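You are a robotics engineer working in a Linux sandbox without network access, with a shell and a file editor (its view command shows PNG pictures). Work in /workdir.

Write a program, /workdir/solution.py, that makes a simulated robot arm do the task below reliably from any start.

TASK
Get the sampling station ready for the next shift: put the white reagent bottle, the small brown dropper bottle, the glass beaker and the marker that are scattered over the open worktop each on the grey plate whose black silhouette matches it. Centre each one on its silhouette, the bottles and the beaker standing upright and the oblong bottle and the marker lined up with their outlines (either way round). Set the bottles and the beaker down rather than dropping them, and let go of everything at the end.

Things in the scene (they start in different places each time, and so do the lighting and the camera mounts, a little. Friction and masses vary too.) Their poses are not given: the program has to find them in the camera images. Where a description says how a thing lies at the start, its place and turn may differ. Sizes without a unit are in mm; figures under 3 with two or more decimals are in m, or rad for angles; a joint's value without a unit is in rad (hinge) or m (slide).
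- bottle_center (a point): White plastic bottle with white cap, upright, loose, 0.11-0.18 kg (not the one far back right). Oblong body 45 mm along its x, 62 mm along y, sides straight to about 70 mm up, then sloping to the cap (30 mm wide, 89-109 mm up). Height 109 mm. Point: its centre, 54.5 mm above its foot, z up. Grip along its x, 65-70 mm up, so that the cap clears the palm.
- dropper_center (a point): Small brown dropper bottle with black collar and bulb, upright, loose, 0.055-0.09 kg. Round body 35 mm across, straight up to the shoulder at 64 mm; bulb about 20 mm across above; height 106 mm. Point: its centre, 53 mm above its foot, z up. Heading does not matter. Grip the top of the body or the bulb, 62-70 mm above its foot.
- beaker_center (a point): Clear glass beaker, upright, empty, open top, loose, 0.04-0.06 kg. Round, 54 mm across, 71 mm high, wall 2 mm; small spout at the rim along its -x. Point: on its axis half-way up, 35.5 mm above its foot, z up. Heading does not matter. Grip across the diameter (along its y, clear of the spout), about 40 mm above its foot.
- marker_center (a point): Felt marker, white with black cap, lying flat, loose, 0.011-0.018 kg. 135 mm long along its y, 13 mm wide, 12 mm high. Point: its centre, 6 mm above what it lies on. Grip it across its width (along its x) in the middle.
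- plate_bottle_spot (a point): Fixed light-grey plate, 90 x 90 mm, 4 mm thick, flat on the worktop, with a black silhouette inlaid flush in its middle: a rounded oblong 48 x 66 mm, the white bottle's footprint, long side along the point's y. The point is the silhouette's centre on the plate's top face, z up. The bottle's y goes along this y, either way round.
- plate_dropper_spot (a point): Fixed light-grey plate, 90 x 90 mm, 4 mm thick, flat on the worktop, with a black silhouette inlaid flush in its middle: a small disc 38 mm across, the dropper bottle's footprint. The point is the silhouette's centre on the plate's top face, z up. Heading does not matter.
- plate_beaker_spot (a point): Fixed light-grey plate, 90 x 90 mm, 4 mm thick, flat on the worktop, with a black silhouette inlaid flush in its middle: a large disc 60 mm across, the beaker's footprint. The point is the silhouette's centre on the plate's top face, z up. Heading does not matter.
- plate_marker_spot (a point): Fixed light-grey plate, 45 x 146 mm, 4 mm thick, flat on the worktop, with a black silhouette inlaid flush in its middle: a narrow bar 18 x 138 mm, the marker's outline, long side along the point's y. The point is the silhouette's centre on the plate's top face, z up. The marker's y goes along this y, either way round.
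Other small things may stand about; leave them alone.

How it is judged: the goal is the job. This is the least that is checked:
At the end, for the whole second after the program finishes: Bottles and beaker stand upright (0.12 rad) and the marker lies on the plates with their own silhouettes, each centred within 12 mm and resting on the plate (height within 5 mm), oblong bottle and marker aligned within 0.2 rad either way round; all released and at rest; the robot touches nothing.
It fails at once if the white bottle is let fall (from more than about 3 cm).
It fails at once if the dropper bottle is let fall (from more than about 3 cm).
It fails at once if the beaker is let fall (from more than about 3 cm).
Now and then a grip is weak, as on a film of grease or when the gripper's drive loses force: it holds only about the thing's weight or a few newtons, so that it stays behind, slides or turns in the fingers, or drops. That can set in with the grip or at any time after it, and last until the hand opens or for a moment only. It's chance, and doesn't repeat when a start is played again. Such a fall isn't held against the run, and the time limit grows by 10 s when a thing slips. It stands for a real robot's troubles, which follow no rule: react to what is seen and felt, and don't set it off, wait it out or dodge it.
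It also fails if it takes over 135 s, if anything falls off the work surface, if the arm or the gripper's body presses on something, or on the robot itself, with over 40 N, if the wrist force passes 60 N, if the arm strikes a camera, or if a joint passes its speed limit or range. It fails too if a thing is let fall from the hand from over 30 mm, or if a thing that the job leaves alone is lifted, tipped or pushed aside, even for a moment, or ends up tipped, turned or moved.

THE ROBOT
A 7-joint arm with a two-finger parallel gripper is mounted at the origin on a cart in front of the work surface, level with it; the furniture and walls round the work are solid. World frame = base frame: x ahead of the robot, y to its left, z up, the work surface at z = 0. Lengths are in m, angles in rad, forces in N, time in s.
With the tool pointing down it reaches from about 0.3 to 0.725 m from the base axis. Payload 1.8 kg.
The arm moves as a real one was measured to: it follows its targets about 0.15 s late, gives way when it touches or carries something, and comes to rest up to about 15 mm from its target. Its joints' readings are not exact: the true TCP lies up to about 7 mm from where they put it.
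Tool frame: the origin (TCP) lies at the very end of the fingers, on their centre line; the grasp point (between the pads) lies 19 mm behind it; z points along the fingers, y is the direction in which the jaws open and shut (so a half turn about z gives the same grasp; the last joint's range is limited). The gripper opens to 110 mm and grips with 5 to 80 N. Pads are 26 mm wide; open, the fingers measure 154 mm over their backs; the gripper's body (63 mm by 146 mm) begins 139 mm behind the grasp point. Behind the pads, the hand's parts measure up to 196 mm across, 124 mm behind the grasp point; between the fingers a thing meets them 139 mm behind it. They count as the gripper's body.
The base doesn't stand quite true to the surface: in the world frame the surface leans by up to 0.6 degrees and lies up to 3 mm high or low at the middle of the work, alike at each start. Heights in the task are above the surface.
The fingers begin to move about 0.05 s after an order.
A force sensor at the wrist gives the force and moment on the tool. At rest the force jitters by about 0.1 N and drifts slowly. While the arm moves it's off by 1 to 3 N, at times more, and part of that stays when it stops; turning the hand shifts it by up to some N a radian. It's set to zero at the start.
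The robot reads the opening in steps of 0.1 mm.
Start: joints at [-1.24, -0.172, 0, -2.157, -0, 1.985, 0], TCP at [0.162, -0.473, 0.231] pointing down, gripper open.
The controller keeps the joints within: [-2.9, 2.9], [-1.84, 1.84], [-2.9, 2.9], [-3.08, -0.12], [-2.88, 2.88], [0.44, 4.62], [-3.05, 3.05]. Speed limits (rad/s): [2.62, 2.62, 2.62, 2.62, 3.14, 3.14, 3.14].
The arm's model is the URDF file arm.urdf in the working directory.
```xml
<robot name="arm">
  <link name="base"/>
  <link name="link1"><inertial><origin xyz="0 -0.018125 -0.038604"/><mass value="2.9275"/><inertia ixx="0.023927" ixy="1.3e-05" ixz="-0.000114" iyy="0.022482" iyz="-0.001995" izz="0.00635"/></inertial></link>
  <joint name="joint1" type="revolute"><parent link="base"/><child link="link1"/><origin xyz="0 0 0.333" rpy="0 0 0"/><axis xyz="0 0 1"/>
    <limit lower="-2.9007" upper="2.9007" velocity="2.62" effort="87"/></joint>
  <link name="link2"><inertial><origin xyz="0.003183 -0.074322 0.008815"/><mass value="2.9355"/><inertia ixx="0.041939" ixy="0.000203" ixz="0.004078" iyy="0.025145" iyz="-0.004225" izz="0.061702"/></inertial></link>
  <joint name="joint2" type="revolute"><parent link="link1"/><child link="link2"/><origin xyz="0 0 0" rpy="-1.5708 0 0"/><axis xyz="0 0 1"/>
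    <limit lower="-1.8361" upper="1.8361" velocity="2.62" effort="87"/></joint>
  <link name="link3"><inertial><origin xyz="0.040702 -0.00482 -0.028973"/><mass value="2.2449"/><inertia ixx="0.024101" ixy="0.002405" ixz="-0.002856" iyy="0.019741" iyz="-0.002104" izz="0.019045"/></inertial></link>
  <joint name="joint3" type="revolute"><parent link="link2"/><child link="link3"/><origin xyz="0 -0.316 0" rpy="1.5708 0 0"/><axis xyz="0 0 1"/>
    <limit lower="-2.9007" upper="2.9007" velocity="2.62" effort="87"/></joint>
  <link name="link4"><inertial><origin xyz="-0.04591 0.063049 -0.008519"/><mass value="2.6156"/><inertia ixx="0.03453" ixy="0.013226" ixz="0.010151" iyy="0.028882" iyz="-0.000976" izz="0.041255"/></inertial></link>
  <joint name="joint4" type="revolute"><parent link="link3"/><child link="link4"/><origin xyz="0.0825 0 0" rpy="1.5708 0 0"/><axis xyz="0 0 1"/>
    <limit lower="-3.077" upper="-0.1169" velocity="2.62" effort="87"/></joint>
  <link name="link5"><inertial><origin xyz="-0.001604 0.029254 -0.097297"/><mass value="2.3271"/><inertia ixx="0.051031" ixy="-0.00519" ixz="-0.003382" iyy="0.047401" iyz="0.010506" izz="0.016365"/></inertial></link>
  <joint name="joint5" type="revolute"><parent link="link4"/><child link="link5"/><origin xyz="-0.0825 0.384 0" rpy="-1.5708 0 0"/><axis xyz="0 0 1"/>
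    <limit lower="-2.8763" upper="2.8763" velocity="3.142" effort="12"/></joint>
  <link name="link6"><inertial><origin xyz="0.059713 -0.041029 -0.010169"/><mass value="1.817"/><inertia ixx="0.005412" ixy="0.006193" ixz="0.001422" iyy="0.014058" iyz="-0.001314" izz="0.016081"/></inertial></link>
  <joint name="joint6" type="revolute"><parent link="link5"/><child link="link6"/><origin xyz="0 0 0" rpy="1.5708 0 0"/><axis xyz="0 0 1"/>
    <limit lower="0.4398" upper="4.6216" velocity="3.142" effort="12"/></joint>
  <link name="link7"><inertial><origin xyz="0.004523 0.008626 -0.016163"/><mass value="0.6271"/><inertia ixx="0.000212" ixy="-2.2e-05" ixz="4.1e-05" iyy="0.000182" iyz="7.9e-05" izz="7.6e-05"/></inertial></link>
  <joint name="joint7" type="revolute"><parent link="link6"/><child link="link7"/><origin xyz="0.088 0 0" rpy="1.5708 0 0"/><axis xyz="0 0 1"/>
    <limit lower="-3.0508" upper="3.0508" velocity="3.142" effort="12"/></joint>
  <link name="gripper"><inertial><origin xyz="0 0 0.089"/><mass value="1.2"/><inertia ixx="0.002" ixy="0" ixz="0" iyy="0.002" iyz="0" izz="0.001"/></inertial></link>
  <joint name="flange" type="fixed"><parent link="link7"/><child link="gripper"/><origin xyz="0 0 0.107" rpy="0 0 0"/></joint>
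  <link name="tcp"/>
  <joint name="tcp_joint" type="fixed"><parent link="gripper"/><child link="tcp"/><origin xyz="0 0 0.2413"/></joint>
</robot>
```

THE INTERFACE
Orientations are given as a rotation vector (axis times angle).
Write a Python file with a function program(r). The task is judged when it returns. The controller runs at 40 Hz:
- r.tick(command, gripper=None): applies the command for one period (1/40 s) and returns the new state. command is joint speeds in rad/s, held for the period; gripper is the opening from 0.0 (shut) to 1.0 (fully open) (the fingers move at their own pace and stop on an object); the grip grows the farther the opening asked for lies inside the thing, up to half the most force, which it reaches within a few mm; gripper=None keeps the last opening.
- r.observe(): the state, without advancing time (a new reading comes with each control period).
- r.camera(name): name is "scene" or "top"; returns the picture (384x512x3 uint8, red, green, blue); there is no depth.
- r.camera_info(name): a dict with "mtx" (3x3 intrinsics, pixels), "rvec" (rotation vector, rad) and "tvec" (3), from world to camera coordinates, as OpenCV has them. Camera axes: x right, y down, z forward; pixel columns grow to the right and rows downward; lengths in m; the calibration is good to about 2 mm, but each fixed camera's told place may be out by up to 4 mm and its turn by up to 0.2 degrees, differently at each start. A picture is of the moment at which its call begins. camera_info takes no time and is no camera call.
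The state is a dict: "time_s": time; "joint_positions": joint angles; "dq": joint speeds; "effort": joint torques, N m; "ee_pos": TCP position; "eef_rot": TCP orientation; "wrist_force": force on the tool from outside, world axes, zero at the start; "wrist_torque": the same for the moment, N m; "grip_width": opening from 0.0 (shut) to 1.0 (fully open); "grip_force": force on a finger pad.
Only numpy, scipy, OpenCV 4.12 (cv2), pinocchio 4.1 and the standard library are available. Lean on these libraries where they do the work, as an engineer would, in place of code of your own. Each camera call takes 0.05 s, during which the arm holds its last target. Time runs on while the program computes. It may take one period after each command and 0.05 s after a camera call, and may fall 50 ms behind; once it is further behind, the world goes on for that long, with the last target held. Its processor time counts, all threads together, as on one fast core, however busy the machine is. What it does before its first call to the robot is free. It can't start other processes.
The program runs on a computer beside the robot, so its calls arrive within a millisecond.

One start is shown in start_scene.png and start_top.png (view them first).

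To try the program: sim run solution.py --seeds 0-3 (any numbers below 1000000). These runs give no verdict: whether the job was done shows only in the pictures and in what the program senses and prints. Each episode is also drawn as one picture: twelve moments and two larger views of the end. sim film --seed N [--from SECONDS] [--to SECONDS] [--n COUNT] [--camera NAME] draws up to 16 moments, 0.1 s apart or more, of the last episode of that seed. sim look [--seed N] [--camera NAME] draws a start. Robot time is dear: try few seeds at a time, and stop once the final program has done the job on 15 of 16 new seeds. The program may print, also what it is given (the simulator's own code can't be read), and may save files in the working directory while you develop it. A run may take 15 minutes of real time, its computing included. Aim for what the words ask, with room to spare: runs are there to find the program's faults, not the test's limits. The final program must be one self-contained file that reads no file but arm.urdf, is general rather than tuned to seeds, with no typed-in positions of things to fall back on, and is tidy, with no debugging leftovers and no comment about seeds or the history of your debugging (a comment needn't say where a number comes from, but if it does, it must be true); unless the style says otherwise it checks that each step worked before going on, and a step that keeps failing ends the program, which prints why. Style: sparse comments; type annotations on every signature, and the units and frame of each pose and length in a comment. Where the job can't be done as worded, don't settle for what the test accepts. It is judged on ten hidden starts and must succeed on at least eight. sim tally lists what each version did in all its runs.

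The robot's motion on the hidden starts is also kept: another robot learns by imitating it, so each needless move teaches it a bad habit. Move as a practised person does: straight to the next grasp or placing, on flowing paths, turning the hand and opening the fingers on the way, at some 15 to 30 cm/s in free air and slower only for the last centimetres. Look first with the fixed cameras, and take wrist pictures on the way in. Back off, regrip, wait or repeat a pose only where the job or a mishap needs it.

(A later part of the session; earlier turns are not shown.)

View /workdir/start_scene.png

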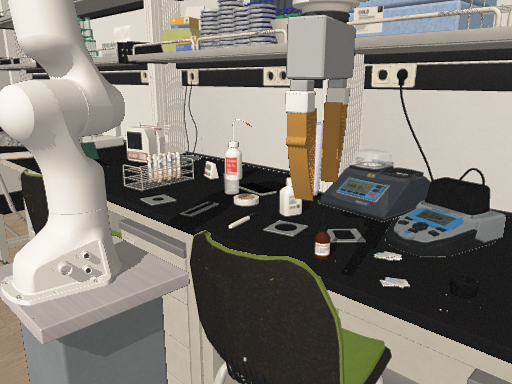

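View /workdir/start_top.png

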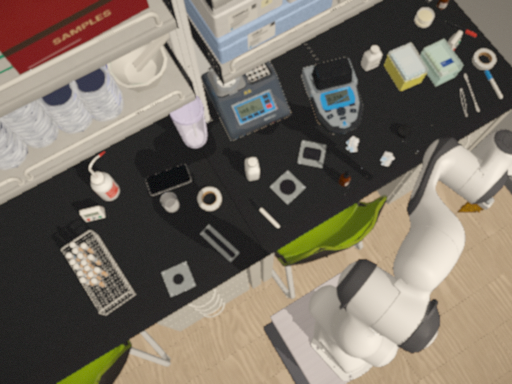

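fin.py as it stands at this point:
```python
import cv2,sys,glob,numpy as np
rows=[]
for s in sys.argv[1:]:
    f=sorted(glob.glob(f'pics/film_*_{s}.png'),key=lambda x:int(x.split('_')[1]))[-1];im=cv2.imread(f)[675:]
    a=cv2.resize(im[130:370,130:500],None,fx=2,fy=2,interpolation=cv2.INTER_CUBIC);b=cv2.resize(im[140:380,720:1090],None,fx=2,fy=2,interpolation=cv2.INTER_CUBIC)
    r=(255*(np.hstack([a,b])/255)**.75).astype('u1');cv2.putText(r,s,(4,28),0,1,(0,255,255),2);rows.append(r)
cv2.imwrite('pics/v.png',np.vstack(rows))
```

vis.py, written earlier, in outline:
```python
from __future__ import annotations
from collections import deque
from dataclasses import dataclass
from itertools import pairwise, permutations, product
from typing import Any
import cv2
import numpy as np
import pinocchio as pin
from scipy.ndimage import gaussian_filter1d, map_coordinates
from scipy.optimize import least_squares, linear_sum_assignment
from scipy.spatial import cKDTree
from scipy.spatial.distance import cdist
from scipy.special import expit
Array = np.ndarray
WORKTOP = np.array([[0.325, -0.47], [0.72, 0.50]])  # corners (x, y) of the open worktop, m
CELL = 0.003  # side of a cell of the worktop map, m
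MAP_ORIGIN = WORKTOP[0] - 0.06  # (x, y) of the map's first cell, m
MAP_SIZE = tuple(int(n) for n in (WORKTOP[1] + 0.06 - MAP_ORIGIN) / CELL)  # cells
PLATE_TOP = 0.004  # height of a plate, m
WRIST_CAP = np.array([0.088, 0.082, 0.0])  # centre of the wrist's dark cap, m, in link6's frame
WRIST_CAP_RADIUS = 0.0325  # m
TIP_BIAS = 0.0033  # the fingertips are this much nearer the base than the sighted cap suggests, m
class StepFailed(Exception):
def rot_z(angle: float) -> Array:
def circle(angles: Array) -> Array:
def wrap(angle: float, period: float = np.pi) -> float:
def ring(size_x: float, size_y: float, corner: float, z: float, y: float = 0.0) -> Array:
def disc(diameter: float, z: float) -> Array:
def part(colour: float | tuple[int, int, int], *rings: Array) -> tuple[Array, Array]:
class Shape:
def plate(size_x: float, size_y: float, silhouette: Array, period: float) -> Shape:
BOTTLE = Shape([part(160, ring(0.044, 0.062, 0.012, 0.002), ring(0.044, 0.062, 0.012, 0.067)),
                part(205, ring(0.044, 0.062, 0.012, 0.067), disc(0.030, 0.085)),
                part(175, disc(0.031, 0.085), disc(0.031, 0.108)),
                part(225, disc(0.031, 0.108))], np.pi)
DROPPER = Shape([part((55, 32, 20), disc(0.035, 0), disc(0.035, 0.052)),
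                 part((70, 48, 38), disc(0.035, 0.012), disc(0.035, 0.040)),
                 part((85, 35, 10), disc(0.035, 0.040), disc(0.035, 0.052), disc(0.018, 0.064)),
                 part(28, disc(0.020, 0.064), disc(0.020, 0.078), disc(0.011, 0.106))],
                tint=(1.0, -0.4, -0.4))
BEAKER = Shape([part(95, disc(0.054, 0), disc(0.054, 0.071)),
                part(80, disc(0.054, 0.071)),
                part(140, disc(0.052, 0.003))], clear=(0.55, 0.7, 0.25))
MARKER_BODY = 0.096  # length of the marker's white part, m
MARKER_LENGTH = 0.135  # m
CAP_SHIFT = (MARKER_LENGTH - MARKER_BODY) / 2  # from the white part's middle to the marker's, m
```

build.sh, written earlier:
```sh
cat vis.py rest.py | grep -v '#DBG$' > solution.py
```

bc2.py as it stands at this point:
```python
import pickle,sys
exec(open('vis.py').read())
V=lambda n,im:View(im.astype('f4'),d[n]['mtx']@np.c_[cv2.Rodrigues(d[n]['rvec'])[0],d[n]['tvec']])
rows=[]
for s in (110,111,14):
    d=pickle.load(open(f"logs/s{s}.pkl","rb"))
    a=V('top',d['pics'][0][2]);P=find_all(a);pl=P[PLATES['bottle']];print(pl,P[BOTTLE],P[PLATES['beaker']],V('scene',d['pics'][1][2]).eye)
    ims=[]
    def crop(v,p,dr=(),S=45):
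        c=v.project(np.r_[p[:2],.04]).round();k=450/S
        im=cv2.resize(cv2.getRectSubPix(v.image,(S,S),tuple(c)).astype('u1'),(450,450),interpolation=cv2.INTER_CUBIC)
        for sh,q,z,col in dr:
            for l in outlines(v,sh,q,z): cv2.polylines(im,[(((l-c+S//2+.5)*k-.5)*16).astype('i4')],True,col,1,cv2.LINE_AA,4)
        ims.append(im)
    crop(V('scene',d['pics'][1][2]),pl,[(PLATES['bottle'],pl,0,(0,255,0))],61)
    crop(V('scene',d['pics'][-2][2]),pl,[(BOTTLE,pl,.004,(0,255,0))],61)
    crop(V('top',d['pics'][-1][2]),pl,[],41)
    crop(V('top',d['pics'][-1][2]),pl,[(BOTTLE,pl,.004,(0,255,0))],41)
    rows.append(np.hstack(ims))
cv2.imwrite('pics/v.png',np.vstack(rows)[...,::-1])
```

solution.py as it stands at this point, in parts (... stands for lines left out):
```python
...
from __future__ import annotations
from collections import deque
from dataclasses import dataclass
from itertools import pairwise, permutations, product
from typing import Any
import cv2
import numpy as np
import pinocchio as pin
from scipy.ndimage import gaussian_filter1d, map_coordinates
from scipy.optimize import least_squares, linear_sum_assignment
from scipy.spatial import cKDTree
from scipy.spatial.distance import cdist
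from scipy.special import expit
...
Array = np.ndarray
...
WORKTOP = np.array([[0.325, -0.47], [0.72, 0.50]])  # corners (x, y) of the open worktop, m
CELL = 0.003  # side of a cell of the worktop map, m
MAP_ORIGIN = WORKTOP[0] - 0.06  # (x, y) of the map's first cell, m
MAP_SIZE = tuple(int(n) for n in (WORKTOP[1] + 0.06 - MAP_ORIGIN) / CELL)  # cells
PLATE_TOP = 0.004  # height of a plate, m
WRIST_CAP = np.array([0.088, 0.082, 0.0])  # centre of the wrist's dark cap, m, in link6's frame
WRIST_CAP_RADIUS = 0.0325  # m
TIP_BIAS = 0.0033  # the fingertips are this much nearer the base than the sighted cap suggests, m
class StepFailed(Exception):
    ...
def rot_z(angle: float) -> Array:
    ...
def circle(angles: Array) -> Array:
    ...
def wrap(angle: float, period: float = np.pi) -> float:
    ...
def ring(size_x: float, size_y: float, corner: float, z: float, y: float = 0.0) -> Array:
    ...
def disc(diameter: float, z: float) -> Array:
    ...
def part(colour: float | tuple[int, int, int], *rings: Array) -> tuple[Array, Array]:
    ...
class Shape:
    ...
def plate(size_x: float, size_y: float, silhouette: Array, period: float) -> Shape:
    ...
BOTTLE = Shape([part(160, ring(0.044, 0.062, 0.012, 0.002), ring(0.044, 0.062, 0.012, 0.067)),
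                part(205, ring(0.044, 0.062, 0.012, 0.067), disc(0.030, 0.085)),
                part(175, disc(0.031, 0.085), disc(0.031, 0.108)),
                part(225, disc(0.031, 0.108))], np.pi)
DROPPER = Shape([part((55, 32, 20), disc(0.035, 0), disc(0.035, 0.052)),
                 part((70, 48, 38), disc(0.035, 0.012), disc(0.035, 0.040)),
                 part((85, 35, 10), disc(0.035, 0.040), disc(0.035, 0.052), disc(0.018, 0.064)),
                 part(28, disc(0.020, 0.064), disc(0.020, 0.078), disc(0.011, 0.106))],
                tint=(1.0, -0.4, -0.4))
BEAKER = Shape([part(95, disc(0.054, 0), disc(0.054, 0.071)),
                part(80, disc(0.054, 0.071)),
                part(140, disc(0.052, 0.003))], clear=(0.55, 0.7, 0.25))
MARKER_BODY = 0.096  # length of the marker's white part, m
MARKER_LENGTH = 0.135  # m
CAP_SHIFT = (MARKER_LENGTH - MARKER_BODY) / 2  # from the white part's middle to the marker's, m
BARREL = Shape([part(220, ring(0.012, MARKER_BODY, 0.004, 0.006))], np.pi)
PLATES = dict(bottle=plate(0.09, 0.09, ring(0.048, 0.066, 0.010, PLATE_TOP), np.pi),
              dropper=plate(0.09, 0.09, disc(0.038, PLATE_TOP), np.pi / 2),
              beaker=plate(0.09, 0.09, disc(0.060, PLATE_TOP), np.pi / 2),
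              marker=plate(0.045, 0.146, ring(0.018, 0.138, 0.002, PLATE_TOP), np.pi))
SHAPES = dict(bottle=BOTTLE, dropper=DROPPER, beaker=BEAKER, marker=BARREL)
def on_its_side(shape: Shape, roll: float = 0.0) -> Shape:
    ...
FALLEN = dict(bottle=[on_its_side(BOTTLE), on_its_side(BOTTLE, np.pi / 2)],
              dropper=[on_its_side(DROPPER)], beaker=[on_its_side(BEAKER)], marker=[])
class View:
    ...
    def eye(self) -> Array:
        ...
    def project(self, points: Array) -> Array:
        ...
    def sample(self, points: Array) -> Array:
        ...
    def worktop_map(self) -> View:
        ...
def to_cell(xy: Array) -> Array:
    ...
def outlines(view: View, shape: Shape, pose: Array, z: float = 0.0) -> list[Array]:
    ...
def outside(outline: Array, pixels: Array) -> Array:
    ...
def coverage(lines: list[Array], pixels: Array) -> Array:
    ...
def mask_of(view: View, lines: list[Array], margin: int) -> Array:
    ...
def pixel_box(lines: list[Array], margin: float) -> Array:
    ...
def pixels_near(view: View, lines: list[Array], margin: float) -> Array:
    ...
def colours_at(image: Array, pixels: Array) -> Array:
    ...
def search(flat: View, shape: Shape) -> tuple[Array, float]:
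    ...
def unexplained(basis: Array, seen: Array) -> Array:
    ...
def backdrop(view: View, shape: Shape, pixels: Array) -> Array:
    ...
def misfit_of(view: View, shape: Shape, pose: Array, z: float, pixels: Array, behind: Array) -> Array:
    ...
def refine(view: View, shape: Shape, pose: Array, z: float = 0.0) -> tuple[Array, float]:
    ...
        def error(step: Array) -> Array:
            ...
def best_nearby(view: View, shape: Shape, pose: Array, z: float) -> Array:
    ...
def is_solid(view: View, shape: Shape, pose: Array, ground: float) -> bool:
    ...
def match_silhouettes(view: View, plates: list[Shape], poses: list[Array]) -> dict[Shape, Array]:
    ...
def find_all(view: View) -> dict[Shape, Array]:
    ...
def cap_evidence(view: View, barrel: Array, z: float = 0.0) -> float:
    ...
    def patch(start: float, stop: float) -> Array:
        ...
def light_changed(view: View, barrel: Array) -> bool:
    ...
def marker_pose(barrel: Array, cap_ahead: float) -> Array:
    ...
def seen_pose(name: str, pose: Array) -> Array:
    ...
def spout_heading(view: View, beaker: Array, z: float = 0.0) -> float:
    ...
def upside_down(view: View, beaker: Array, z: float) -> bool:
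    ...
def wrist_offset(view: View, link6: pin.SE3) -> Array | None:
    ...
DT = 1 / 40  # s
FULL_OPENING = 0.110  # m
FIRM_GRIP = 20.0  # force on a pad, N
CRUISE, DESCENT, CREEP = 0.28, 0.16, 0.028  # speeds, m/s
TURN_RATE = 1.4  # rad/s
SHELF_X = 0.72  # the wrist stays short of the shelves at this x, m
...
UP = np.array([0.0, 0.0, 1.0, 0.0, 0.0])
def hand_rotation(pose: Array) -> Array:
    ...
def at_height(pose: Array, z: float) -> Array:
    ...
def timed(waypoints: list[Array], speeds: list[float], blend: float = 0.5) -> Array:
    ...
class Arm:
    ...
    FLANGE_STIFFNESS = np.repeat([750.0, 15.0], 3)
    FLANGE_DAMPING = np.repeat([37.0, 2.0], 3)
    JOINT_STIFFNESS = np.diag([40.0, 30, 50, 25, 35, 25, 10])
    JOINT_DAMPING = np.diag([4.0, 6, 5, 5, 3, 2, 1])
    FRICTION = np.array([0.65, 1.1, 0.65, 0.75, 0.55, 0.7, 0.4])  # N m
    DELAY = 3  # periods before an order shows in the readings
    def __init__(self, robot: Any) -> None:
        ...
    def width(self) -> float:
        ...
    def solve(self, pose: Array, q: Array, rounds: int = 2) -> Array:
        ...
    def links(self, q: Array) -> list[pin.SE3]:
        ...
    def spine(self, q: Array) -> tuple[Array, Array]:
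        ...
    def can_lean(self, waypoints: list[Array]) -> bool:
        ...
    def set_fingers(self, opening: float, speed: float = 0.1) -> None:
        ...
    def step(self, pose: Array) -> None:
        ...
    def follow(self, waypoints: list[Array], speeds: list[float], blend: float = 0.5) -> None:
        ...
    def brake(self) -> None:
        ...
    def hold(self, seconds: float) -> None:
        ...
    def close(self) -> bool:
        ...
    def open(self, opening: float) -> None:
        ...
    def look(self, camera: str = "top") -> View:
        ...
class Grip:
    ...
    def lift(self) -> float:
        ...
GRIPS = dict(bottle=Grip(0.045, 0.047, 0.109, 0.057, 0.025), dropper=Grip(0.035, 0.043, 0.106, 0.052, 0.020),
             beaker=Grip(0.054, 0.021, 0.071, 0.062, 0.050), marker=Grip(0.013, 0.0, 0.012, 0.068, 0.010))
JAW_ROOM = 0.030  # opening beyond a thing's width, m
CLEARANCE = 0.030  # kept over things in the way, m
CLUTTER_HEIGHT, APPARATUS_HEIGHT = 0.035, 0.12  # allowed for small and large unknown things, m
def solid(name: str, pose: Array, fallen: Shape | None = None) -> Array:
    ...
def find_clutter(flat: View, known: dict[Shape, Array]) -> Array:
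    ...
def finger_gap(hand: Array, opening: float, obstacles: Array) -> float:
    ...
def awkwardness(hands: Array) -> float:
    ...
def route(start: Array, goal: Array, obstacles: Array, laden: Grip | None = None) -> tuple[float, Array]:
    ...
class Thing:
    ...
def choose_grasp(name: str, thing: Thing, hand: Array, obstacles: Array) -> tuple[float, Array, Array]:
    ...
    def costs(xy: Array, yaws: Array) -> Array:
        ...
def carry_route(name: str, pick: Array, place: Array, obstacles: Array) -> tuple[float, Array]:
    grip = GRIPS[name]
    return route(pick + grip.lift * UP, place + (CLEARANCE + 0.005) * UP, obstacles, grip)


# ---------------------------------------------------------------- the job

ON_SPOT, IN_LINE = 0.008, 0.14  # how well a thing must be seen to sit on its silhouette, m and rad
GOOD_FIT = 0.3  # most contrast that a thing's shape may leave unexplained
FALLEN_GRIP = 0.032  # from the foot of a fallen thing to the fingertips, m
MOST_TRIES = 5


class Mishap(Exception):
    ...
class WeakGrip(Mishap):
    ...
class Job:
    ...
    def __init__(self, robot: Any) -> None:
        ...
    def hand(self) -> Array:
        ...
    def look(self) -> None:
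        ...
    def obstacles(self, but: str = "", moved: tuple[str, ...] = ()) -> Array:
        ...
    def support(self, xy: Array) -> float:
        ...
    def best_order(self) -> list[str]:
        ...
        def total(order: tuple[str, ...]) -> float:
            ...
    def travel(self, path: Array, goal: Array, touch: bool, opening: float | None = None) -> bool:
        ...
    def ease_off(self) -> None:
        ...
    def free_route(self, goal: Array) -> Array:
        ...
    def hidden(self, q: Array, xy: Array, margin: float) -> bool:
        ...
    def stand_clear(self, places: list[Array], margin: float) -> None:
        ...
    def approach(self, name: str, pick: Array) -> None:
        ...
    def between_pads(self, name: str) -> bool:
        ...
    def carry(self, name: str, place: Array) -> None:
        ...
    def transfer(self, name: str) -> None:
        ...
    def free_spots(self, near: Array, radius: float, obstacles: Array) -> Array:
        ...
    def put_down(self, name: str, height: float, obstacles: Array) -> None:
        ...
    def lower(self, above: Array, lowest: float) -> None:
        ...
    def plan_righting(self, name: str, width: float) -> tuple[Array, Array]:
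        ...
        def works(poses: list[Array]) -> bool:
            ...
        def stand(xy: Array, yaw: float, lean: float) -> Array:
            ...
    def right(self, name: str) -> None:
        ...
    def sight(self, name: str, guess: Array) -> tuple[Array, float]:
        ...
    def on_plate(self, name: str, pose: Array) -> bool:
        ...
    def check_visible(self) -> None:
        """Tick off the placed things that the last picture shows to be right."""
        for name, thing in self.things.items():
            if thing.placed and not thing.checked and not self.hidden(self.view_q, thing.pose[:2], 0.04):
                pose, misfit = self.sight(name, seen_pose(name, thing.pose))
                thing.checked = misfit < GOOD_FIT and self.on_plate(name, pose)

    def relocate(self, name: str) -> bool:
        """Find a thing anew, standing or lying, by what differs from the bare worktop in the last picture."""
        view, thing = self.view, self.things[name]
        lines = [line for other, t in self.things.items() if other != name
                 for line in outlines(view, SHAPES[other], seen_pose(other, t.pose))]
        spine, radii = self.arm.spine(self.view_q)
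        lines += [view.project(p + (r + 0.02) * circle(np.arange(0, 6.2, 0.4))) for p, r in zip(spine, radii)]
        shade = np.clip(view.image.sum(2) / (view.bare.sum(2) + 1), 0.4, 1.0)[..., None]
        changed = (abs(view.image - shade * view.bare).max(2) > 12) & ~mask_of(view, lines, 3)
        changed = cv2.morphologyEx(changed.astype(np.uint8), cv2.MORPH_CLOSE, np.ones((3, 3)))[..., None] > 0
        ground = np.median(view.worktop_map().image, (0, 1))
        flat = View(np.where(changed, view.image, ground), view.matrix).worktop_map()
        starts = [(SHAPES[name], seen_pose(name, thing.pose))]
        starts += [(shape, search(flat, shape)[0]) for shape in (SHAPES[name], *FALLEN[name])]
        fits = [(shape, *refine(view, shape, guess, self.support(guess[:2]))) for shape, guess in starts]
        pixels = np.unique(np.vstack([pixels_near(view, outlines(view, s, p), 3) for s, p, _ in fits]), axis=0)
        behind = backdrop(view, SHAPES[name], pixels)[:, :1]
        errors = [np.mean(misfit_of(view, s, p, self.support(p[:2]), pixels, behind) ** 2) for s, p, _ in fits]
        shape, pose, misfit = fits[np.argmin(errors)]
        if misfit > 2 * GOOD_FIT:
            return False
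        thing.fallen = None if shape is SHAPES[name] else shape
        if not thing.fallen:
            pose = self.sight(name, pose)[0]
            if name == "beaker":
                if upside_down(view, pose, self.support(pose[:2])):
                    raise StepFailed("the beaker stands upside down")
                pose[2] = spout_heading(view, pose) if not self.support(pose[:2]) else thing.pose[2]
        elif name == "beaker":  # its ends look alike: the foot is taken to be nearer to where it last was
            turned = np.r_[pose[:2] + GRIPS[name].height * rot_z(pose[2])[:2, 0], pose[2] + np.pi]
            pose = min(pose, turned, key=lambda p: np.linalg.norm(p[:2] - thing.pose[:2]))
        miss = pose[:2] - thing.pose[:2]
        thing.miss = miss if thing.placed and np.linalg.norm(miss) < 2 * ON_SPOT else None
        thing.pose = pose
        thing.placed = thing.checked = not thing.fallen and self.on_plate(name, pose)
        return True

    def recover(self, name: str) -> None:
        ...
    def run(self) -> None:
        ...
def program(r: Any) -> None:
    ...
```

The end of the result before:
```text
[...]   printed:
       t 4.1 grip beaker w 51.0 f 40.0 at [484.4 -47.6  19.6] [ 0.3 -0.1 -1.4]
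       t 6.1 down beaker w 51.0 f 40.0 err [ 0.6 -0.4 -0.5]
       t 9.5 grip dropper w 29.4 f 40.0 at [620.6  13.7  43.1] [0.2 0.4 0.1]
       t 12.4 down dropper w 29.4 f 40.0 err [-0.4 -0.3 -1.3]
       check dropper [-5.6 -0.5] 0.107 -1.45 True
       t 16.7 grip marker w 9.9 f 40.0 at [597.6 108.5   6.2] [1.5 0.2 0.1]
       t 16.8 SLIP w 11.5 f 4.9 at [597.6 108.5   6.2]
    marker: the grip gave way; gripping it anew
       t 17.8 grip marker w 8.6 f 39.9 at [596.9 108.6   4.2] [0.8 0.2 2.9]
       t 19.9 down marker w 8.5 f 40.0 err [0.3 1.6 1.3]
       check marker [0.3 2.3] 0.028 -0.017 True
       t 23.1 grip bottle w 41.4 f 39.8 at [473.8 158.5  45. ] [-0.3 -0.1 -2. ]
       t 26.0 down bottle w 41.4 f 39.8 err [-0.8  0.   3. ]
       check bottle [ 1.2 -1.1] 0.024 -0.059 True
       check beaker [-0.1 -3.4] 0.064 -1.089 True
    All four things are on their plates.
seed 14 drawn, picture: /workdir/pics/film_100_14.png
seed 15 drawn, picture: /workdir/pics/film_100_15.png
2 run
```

```bash
cd /workdir && python - <<'E'
def sub(f,a,b):
    s=open(f).read();assert s.count(a)==1,(f,a,s.count(a));open(f,'w').write(s.replace(a,b))
sub('rest.py','''self.on_plate(name, pose)
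                print("   check"''','''self.on_plate(name, pose)
                off = np.linalg.norm((pose - thing.plate)[:2])
                print(f"{name}: {'in place' if thing.checked else 'in doubt'}, seen {off * 1e3:.0f} mm off centre")
                print("   check"''')
E
sed -i 's/for s in (110,111,14)/for s in (110,15,14)/' bc2.py; python bc2.py >/dev/null
(cat vis.py rest.py; echo "TIP_BIAS=-0.002") > dev.py; sim run dev.py --seeds 110 | grep -v offset
```

View /workdir/pics/v.png

```text
seed 110: ran (38.64 s, 0.97 s of it while the program computed)
  peaks (forces smoothed over 0.04 s; joint_speed as a share of its limit): {'wrist_N': 7.62, 'joint_speed': 0.46}
  printed:
       t 4.8 grip beaker w 50.5 f 40.0 at [478.1 180.9  19.3] [ 0.1  0.  -1.7]
       t 7.2 down beaker w 49.4 f 40.0 err [ 1.1 -0.6 -2.4]
       t 11.1 grip marker w 8.1 f 40.0 at [594.3 -43.8   6.5] [ 1.3 -0.6  0.5]
       t 13.8 down marker w 8.1 f 40.0 err [-0.   0.  -0.1]
    beaker: in place, seen 2 mm off centre
       check beaker [-0.4  1.5] 0.017 -0.426 True
       t 17.0 grip dropper w 26.7 f 40.0 at [ 622.2 -253.4   43.4] [ 0.4 -0.2  0.4]
       t 20.6 down dropper w 26.7 f 40.0 err [ 0.3 -0.2 -0.6]
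    marker: in place, seen 2 mm off centre
       check marker [-1.7  1.8] 0.019 -0.011 True
       t 24.0 grip bottle w 41.1 f 39.9 at [453.4 364.9  45.6] [-0.3  0.5 -1.4]
       t 26.2 down bottle w 41.1 f 39.8 err [-1.3 -1.1  1.2]
    bottle: in doubt, seen 10 mm off centre
       check bottle [-9.6  4.3] 0.019 -0.119 False
    dropper: in place, seen 3 mm off centre
       check dropper [ 0.2 -3.2] 0.069 -0.163 True
       relocate bottle [([0.563, 0.18, 3.042], 0.02, 170), ([0.563, 0.18, -0.108], 0.02, 169), ([0.539, 0.138, 0.919], 0.09, 327), ([0.552, 0.14, 1.307], 0.05, 348)]
       t 32.4 grip bottle w 41.2 f 39.8 at [570.5 180.4  50.3] [ 0.4  0.2 -0.7]
       t 34.0 down bottle w 41.2 f 39.8 err [-0.6 -0.1  0.4]
    bottle: in doubt, seen 3 mm off centre
       check bottle [0.9 3. ] 0.03 -0.14 False
       relocate bottle [([0.574, 0.178, -0.129], 0.03, 196), ([0.574, 0.178, -0.129], 0.03, 196), ([0.537, 0.168, 0.297], 0.13, 436), ([0.536, 0.163, 0.4], 0.16, 532)]
    All four things are on their plates.
seed 110 drawn, picture: /workdir/pics/film_101_110.png
1 run
```

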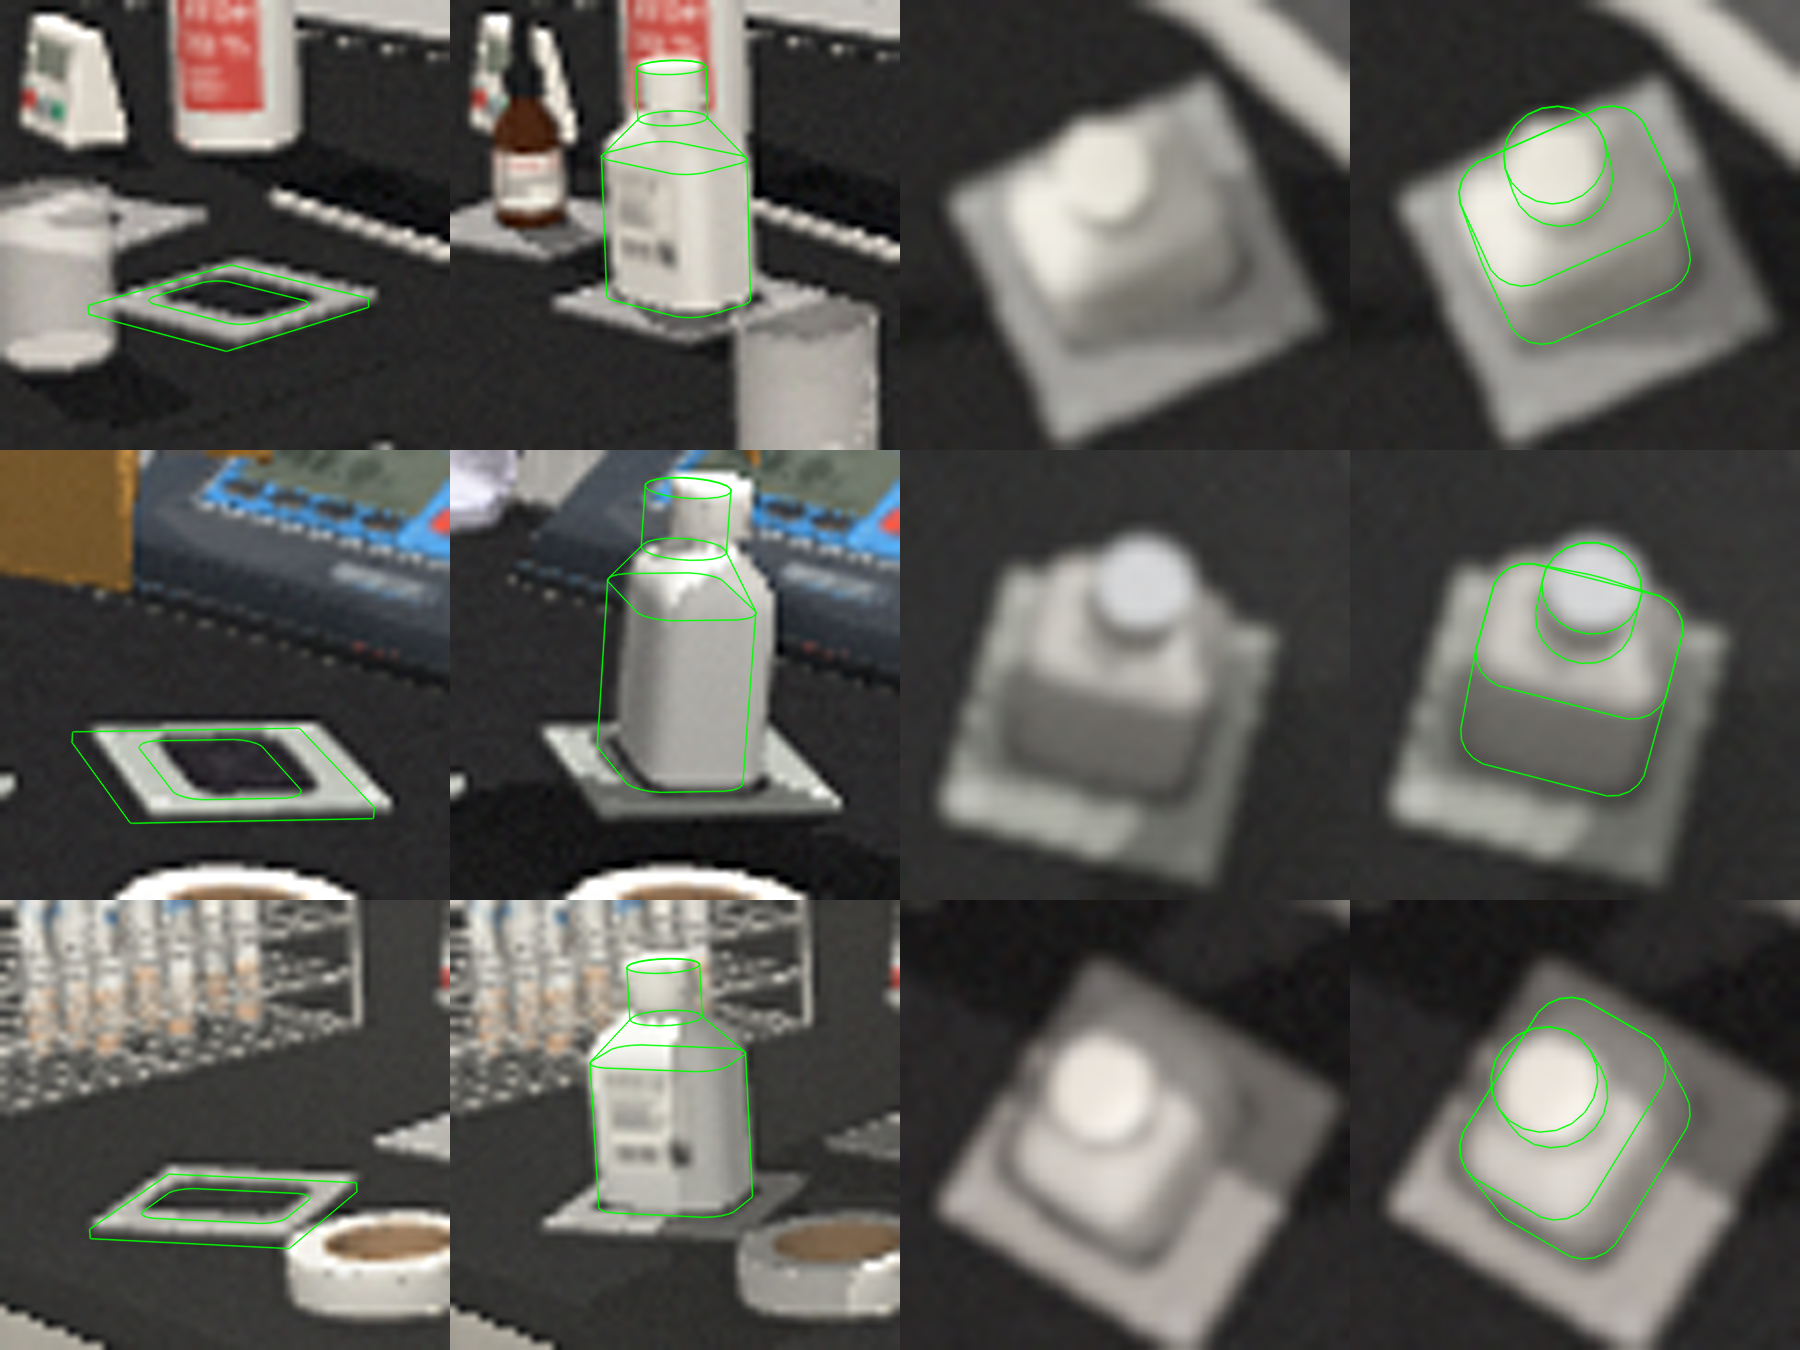

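```bash
cd /workdir && python - <<'E'
def sub(f,a,b):
    s=open(f).read();assert s.count(a)==1,(f,a,s.count(a));open(f,'w').write(s.replace(a,b))
sub('rest.py','0.008, 0.14','0.008, 0.17')
sub('rest.py','''                off = np.linalg.norm((pose - thing.plate)[:2])
                print(f"{name}: {'in place' if thing.checked else 'in doubt'}, seen {off * 1e3:.0f} mm off centre")
''','''                off_mm = 1e3 * np.linalg.norm((pose - thing.plate)[:2])
                print(f"{name}: {'in place' if thing.checked else 'in doubt'}, {off_mm:.0f} mm off centre")
''')
E
bash build.sh; awk 'length>112' solution.py; grep -n -i -e DBG -e seed solution.py; sim run solution.py --seeds 200-203 | grep -v drawn && python fin.py 200 201 202 203
```

View /workdir/pics/v.png

```text
seed 200: ran (28.51 s, 0.38 s of it while the program computed)
  peaks (forces smoothed over 0.04 s; joint_speed as a share of its limit): {'wrist_N': 8.97, 'joint_speed': 0.53}
  printed:
    marker: in place, 1 mm off centre
    beaker: in place, 5 mm off centre
    bottle: in place, 0 mm off centre
    dropper: in place, 3 mm off centre
    All four things are on their plates.
seed 201: ran (52.71 s, 1.18 s of it while the program computed)
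  peaks (forces smoothed over 0.04 s; joint_speed as a share of its limit): {'wrist_N': 8.41, 'joint_speed': 0.38}
  printed:
    marker: in place, 0 mm off centre
    beaker: the fingers closed to 0 mm
    beaker: the fingers closed to 0 mm
    beaker: the fingers closed to 0 mm
    beaker: the fingers closed to 0 mm
    beaker: the fingers closed to 0 mm
    beaker: the fingers closed to 0 mm
    Stopped: the beaker is not on its plate after 5 tries
seed 202: ran (29.49 s, 0.34 s of it while the program computed)
  peaks (forces smoothed over 0.04 s; joint_speed as a share of its limit): {'wrist_N': 11.18, 'joint_speed': 0.65}
  printed:
    marker: in place, 4 mm off centre
    bottle: in place, 3 mm off centre
    dropper: in place, 1 mm off centre
    beaker: in place, 1 mm off centre
    All four things are on their plates.
seed 203: ran (28.63 s, 0.41 s of it while the program computed)
  peaks (forces smoothed over 0.04 s; joint_speed as a share of its limit): {'wrist_N': 11.35, 'joint_speed': 0.53}
  printed:
    dropper: in place, 2 mm off centre
    marker: in place, 3 mm off centre
    bottle: in place, 3 mm off centre
    beaker: in place, 4 mm off centre
    All four things are on their plates.
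4 run
```

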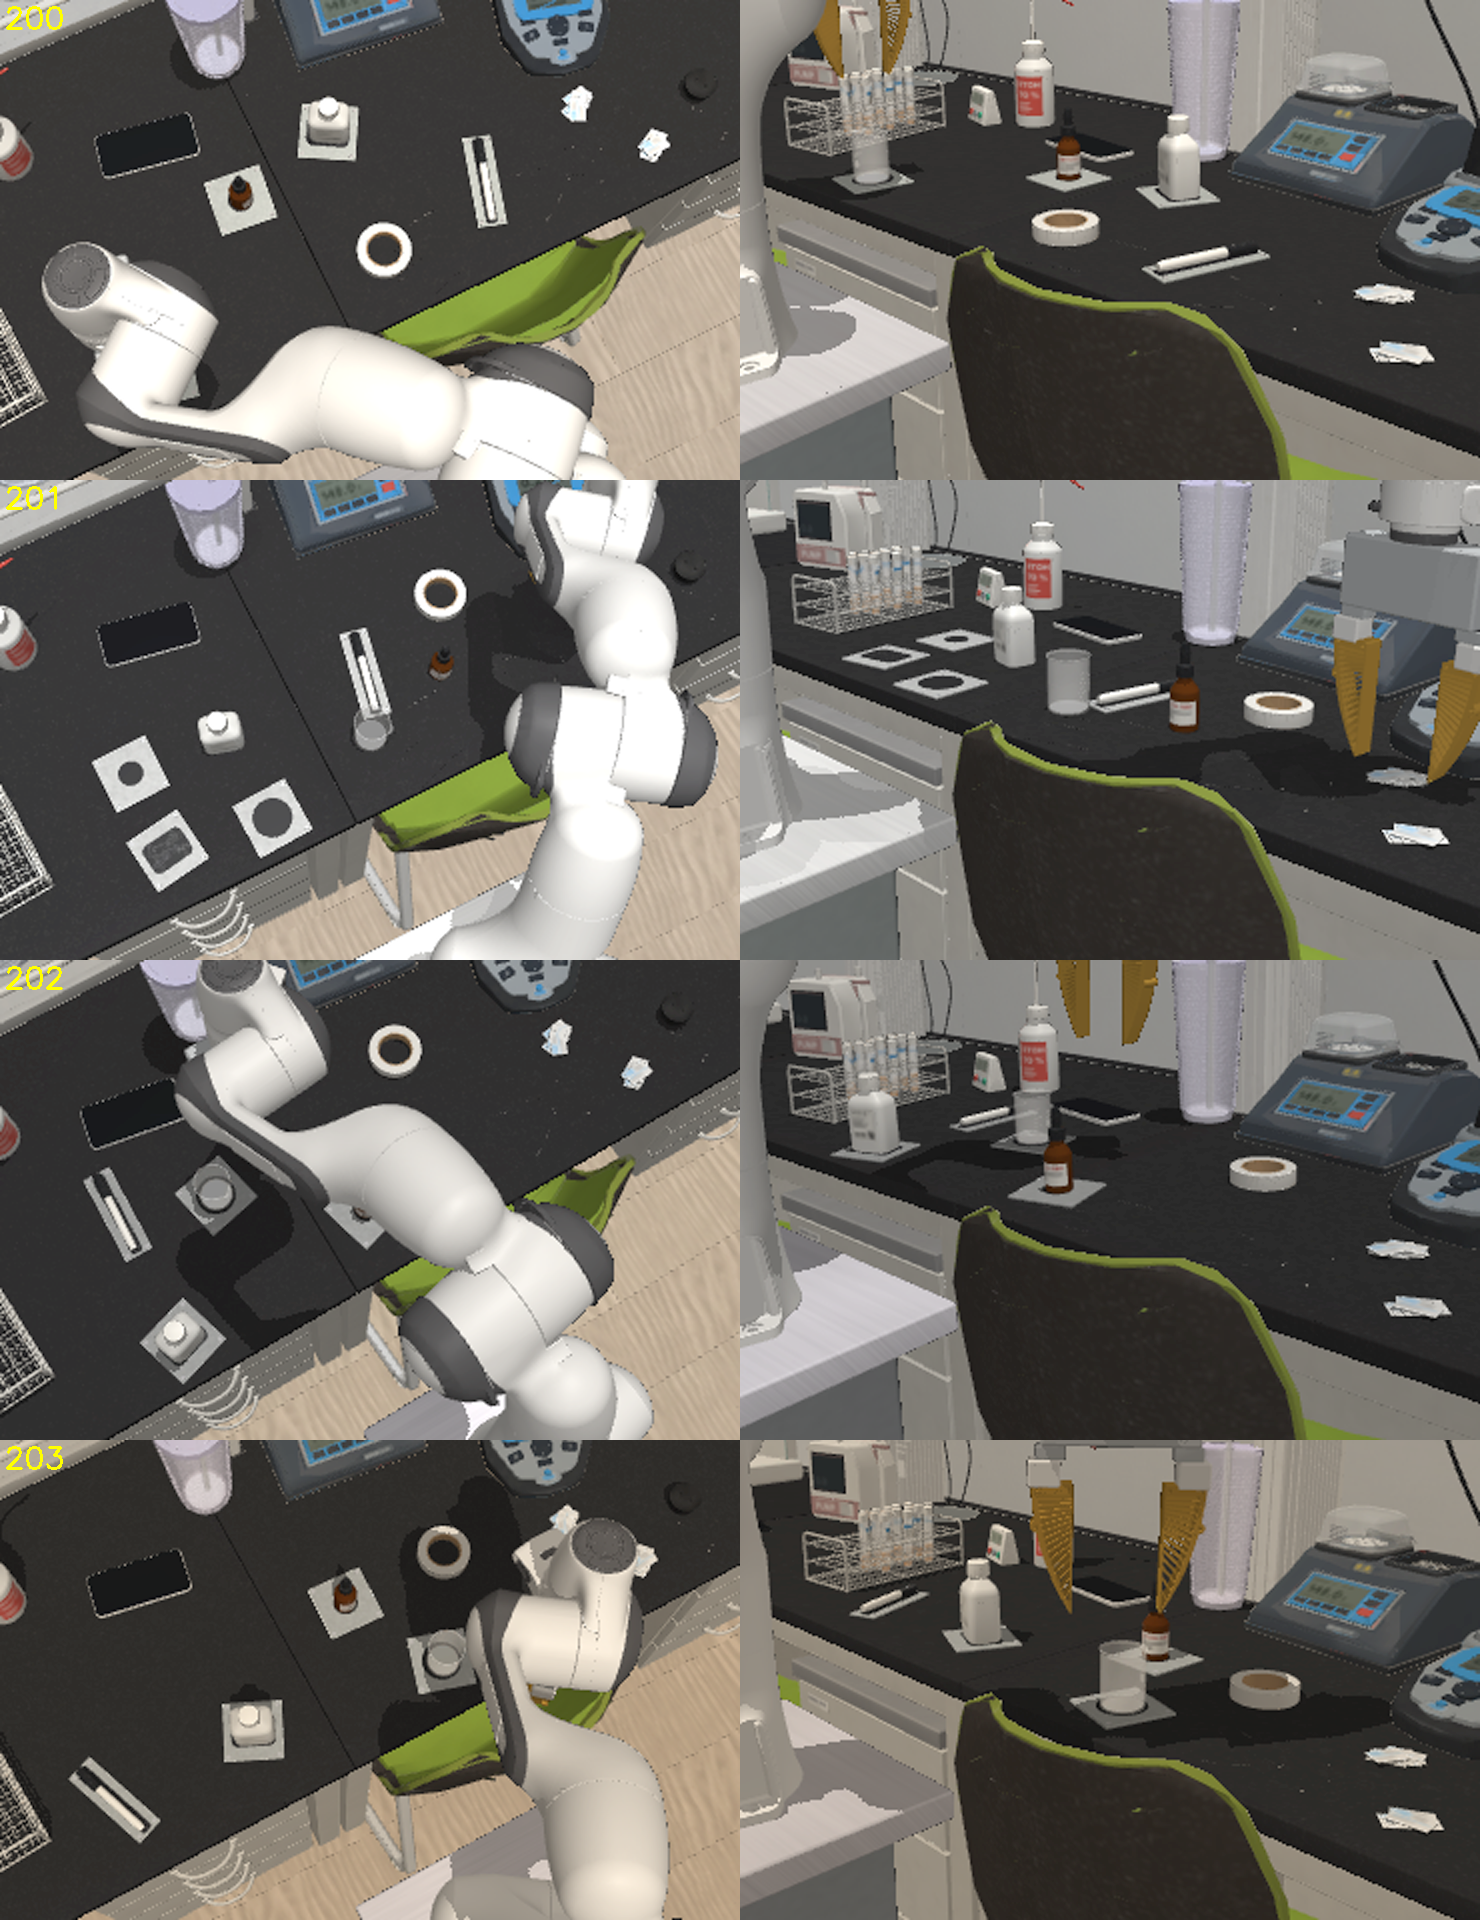

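```bash
cd /workdir && cat cap.py ren.py tv.py; time sim look --seed 201 --camera top; ls data | head -3; ls -t pics | head -3
```

```text
import numpy as np, cv2, pickle, time, os
def program(r):
    d={}
    for n in ("scene","top"):
        d[n]=[r.camera(n) for _ in range(3)]; d[n+"_info"]=r.camera_info(n)
    d["s"]=r.observe()
    k="%08d"%int(abs(d["top_info"]["tvec"][0])*1e8)
    pickle.dump(d,open(f"data/{k}.pkl","wb"))
    print("KEY",k)
import sys,re,os
s=None
for l in sys.stdin:
    m=re.match(r"seed (\d+)",l)
    if m: s=m.group(1)
    m=re.search(r"KEY (\d+)",l)
    if m: os.rename(f"data/{m.group(1)}.pkl",f"data/s{s}.pkl")
import os;os.environ['OPENBLAS_NUM_THREADS']='1'
import pickle,time,sys
from vis import *
from multiprocessing import Pool
def view(d,n):
    i=d[n+'_info'];return View(d[n][0].astype('f4'),i['mtx']@np.c_[cv2.Rodrigues(i['rvec'])[0],i['tvec']])
def one(s):
    d=pickle.load(open(f"data/s{s}.pkl","rb"));top=view(d,'top');sc=view(d,'scene');t=time.process_time();P=find_all(top);t=time.process_time()-t
    ims=[];o=[]
    for n,sh in [*(('p'+k,v) for k,v in PLATES.items()),*SHAPES.items()]:
        p=P[sh];o.append("%.2f"%refine(top,sh,p)[1]);c=top.project(np.r_[p[:2],.03 if n[0] in 'bd' else 0]).round();S=51 if n[0] in 'pm' else 31;k=110/S
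        im=cv2.getRectSubPix(d['top'][0],(S,S),tuple(c));im=cv2.resize((255*(im/255.)**.7).astype('u1'),(110,110),interpolation=cv2.INTER_CUBIC)
        for l in outlines(top,sh,p)[:1 if n[0]!='p' else 2]: cv2.polylines(im,[(((l-c+S//2+.5)*k-.5)*16).astype('i4')],True,(0,255,0),1,cv2.LINE_AA,4)
        ims.append(im)
    cv2.putText(ims[0],str(s),(0,14),0,.5,(255,255,0));m=P[BARREL];m[2]=wrap(m[2]+np.pi/2)-np.pi/2
    return f"{s} {' '.join(o)} t {t:.2f} cap {cap_evidence(top,m):.1f} {cap_evidence(sc,m):.1f} spout {spout_heading(top,P[BEAKER]):.1f}",np.hstack(ims)
if __name__=="__main__":
  R=Pool(4).map(one,range(int(sys.argv[1]),int(sys.argv[2])))
  for r in R:print(r[0])
  for g in range(0,len(R),24): cv2.imwrite(f"pics/v{g//24}.png",np.vstack([np.hstack([R[i][1],R[i+1][1]]) for i in range(g,min(g+24,len(R)),2)])[...,::-1])
picture: /workdir/pics/look_2.png
s0.pkl
s1.pkl
s10.pkl
look_2.png
v.png
film_105_203.png

real	0m0.398s
user	0m0.036s
sys	0m0.008s
```

```bash
cd /workdir && sim run cap.py --seeds 201 | python ren.py; cat > dbg.py <<'E'
from tv import *
import vis
d=pickle.load(open(f"data/s{sys.argv[1]}.pkl","rb"));top=view(d,'top');sc=view(d,'scene')
names = {SHAPES[n]: n for n in SHAPES} | {PLATES[n]: f"{n}'s plate" for n in PLATES}
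_s=vis.search;fl=[]
def s(flat,sh):
    r=_s(flat,sh);print(names[sh],r[0].round(3),round(r[1],3));fl.append(flat);return r
vis.search=s
P=find_all(top)
for k,p in P.items():print('>>',names[k],p.round(3),refine(top,k,p)[1])
a=np.hstack([top.worktop_map().image,fl[-1].image]).astype('u1')
cv2.imwrite('pics/v.png',np.hstack([cv2.resize(a,None,fx=2.5,fy=2.5,interpolation=cv2.INTER_CUBIC)])[...,::-1])
print(cv2.imread('pics/look_2.png').shape)
E
python dbg.py 201
```

View /workdir/pics/v.png

```text
bottle [0.534 0.188 2.7  ] 0.045
dropper [ 0.48  -0.158  0.   ] 0.093
beaker [ 0.51 -0.41  0.  ] 0.245
marker [ 0.414 -0.354  1.2  ] 0.072
bottle's plate [0.414 0.336 0.15 ] 0.018
dropper's plate [0.546 0.339 0.   ] 0.022
beaker's plate [0.39  0.174 0.   ] 0.034
marker's plate [ 0.532 -0.054  1.35 ] 0.059
>> bottle's plate [0.415 0.335 0.148] 0.03511477575665017
>> dropper's plate [0.547 0.337 1.62 ] 0.03262404512972192
>> beaker's plate [0.39  0.175 1.619] 0.03107888036129809
>> bottle [0.532 0.19  2.87 ] 0.013994587200819416
>> marker's plate [ 0.531 -0.054  1.372] 0.0830343038010799
>> marker [ 0.413 -0.352  1.187] 0.07367678070185897
>> dropper [ 0.483 -0.161  0.   ] 0.05189902410384713
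>> beaker [ 0.511 -0.411  0.   ] 0.17953301629096932
(384, 512, 3)
```

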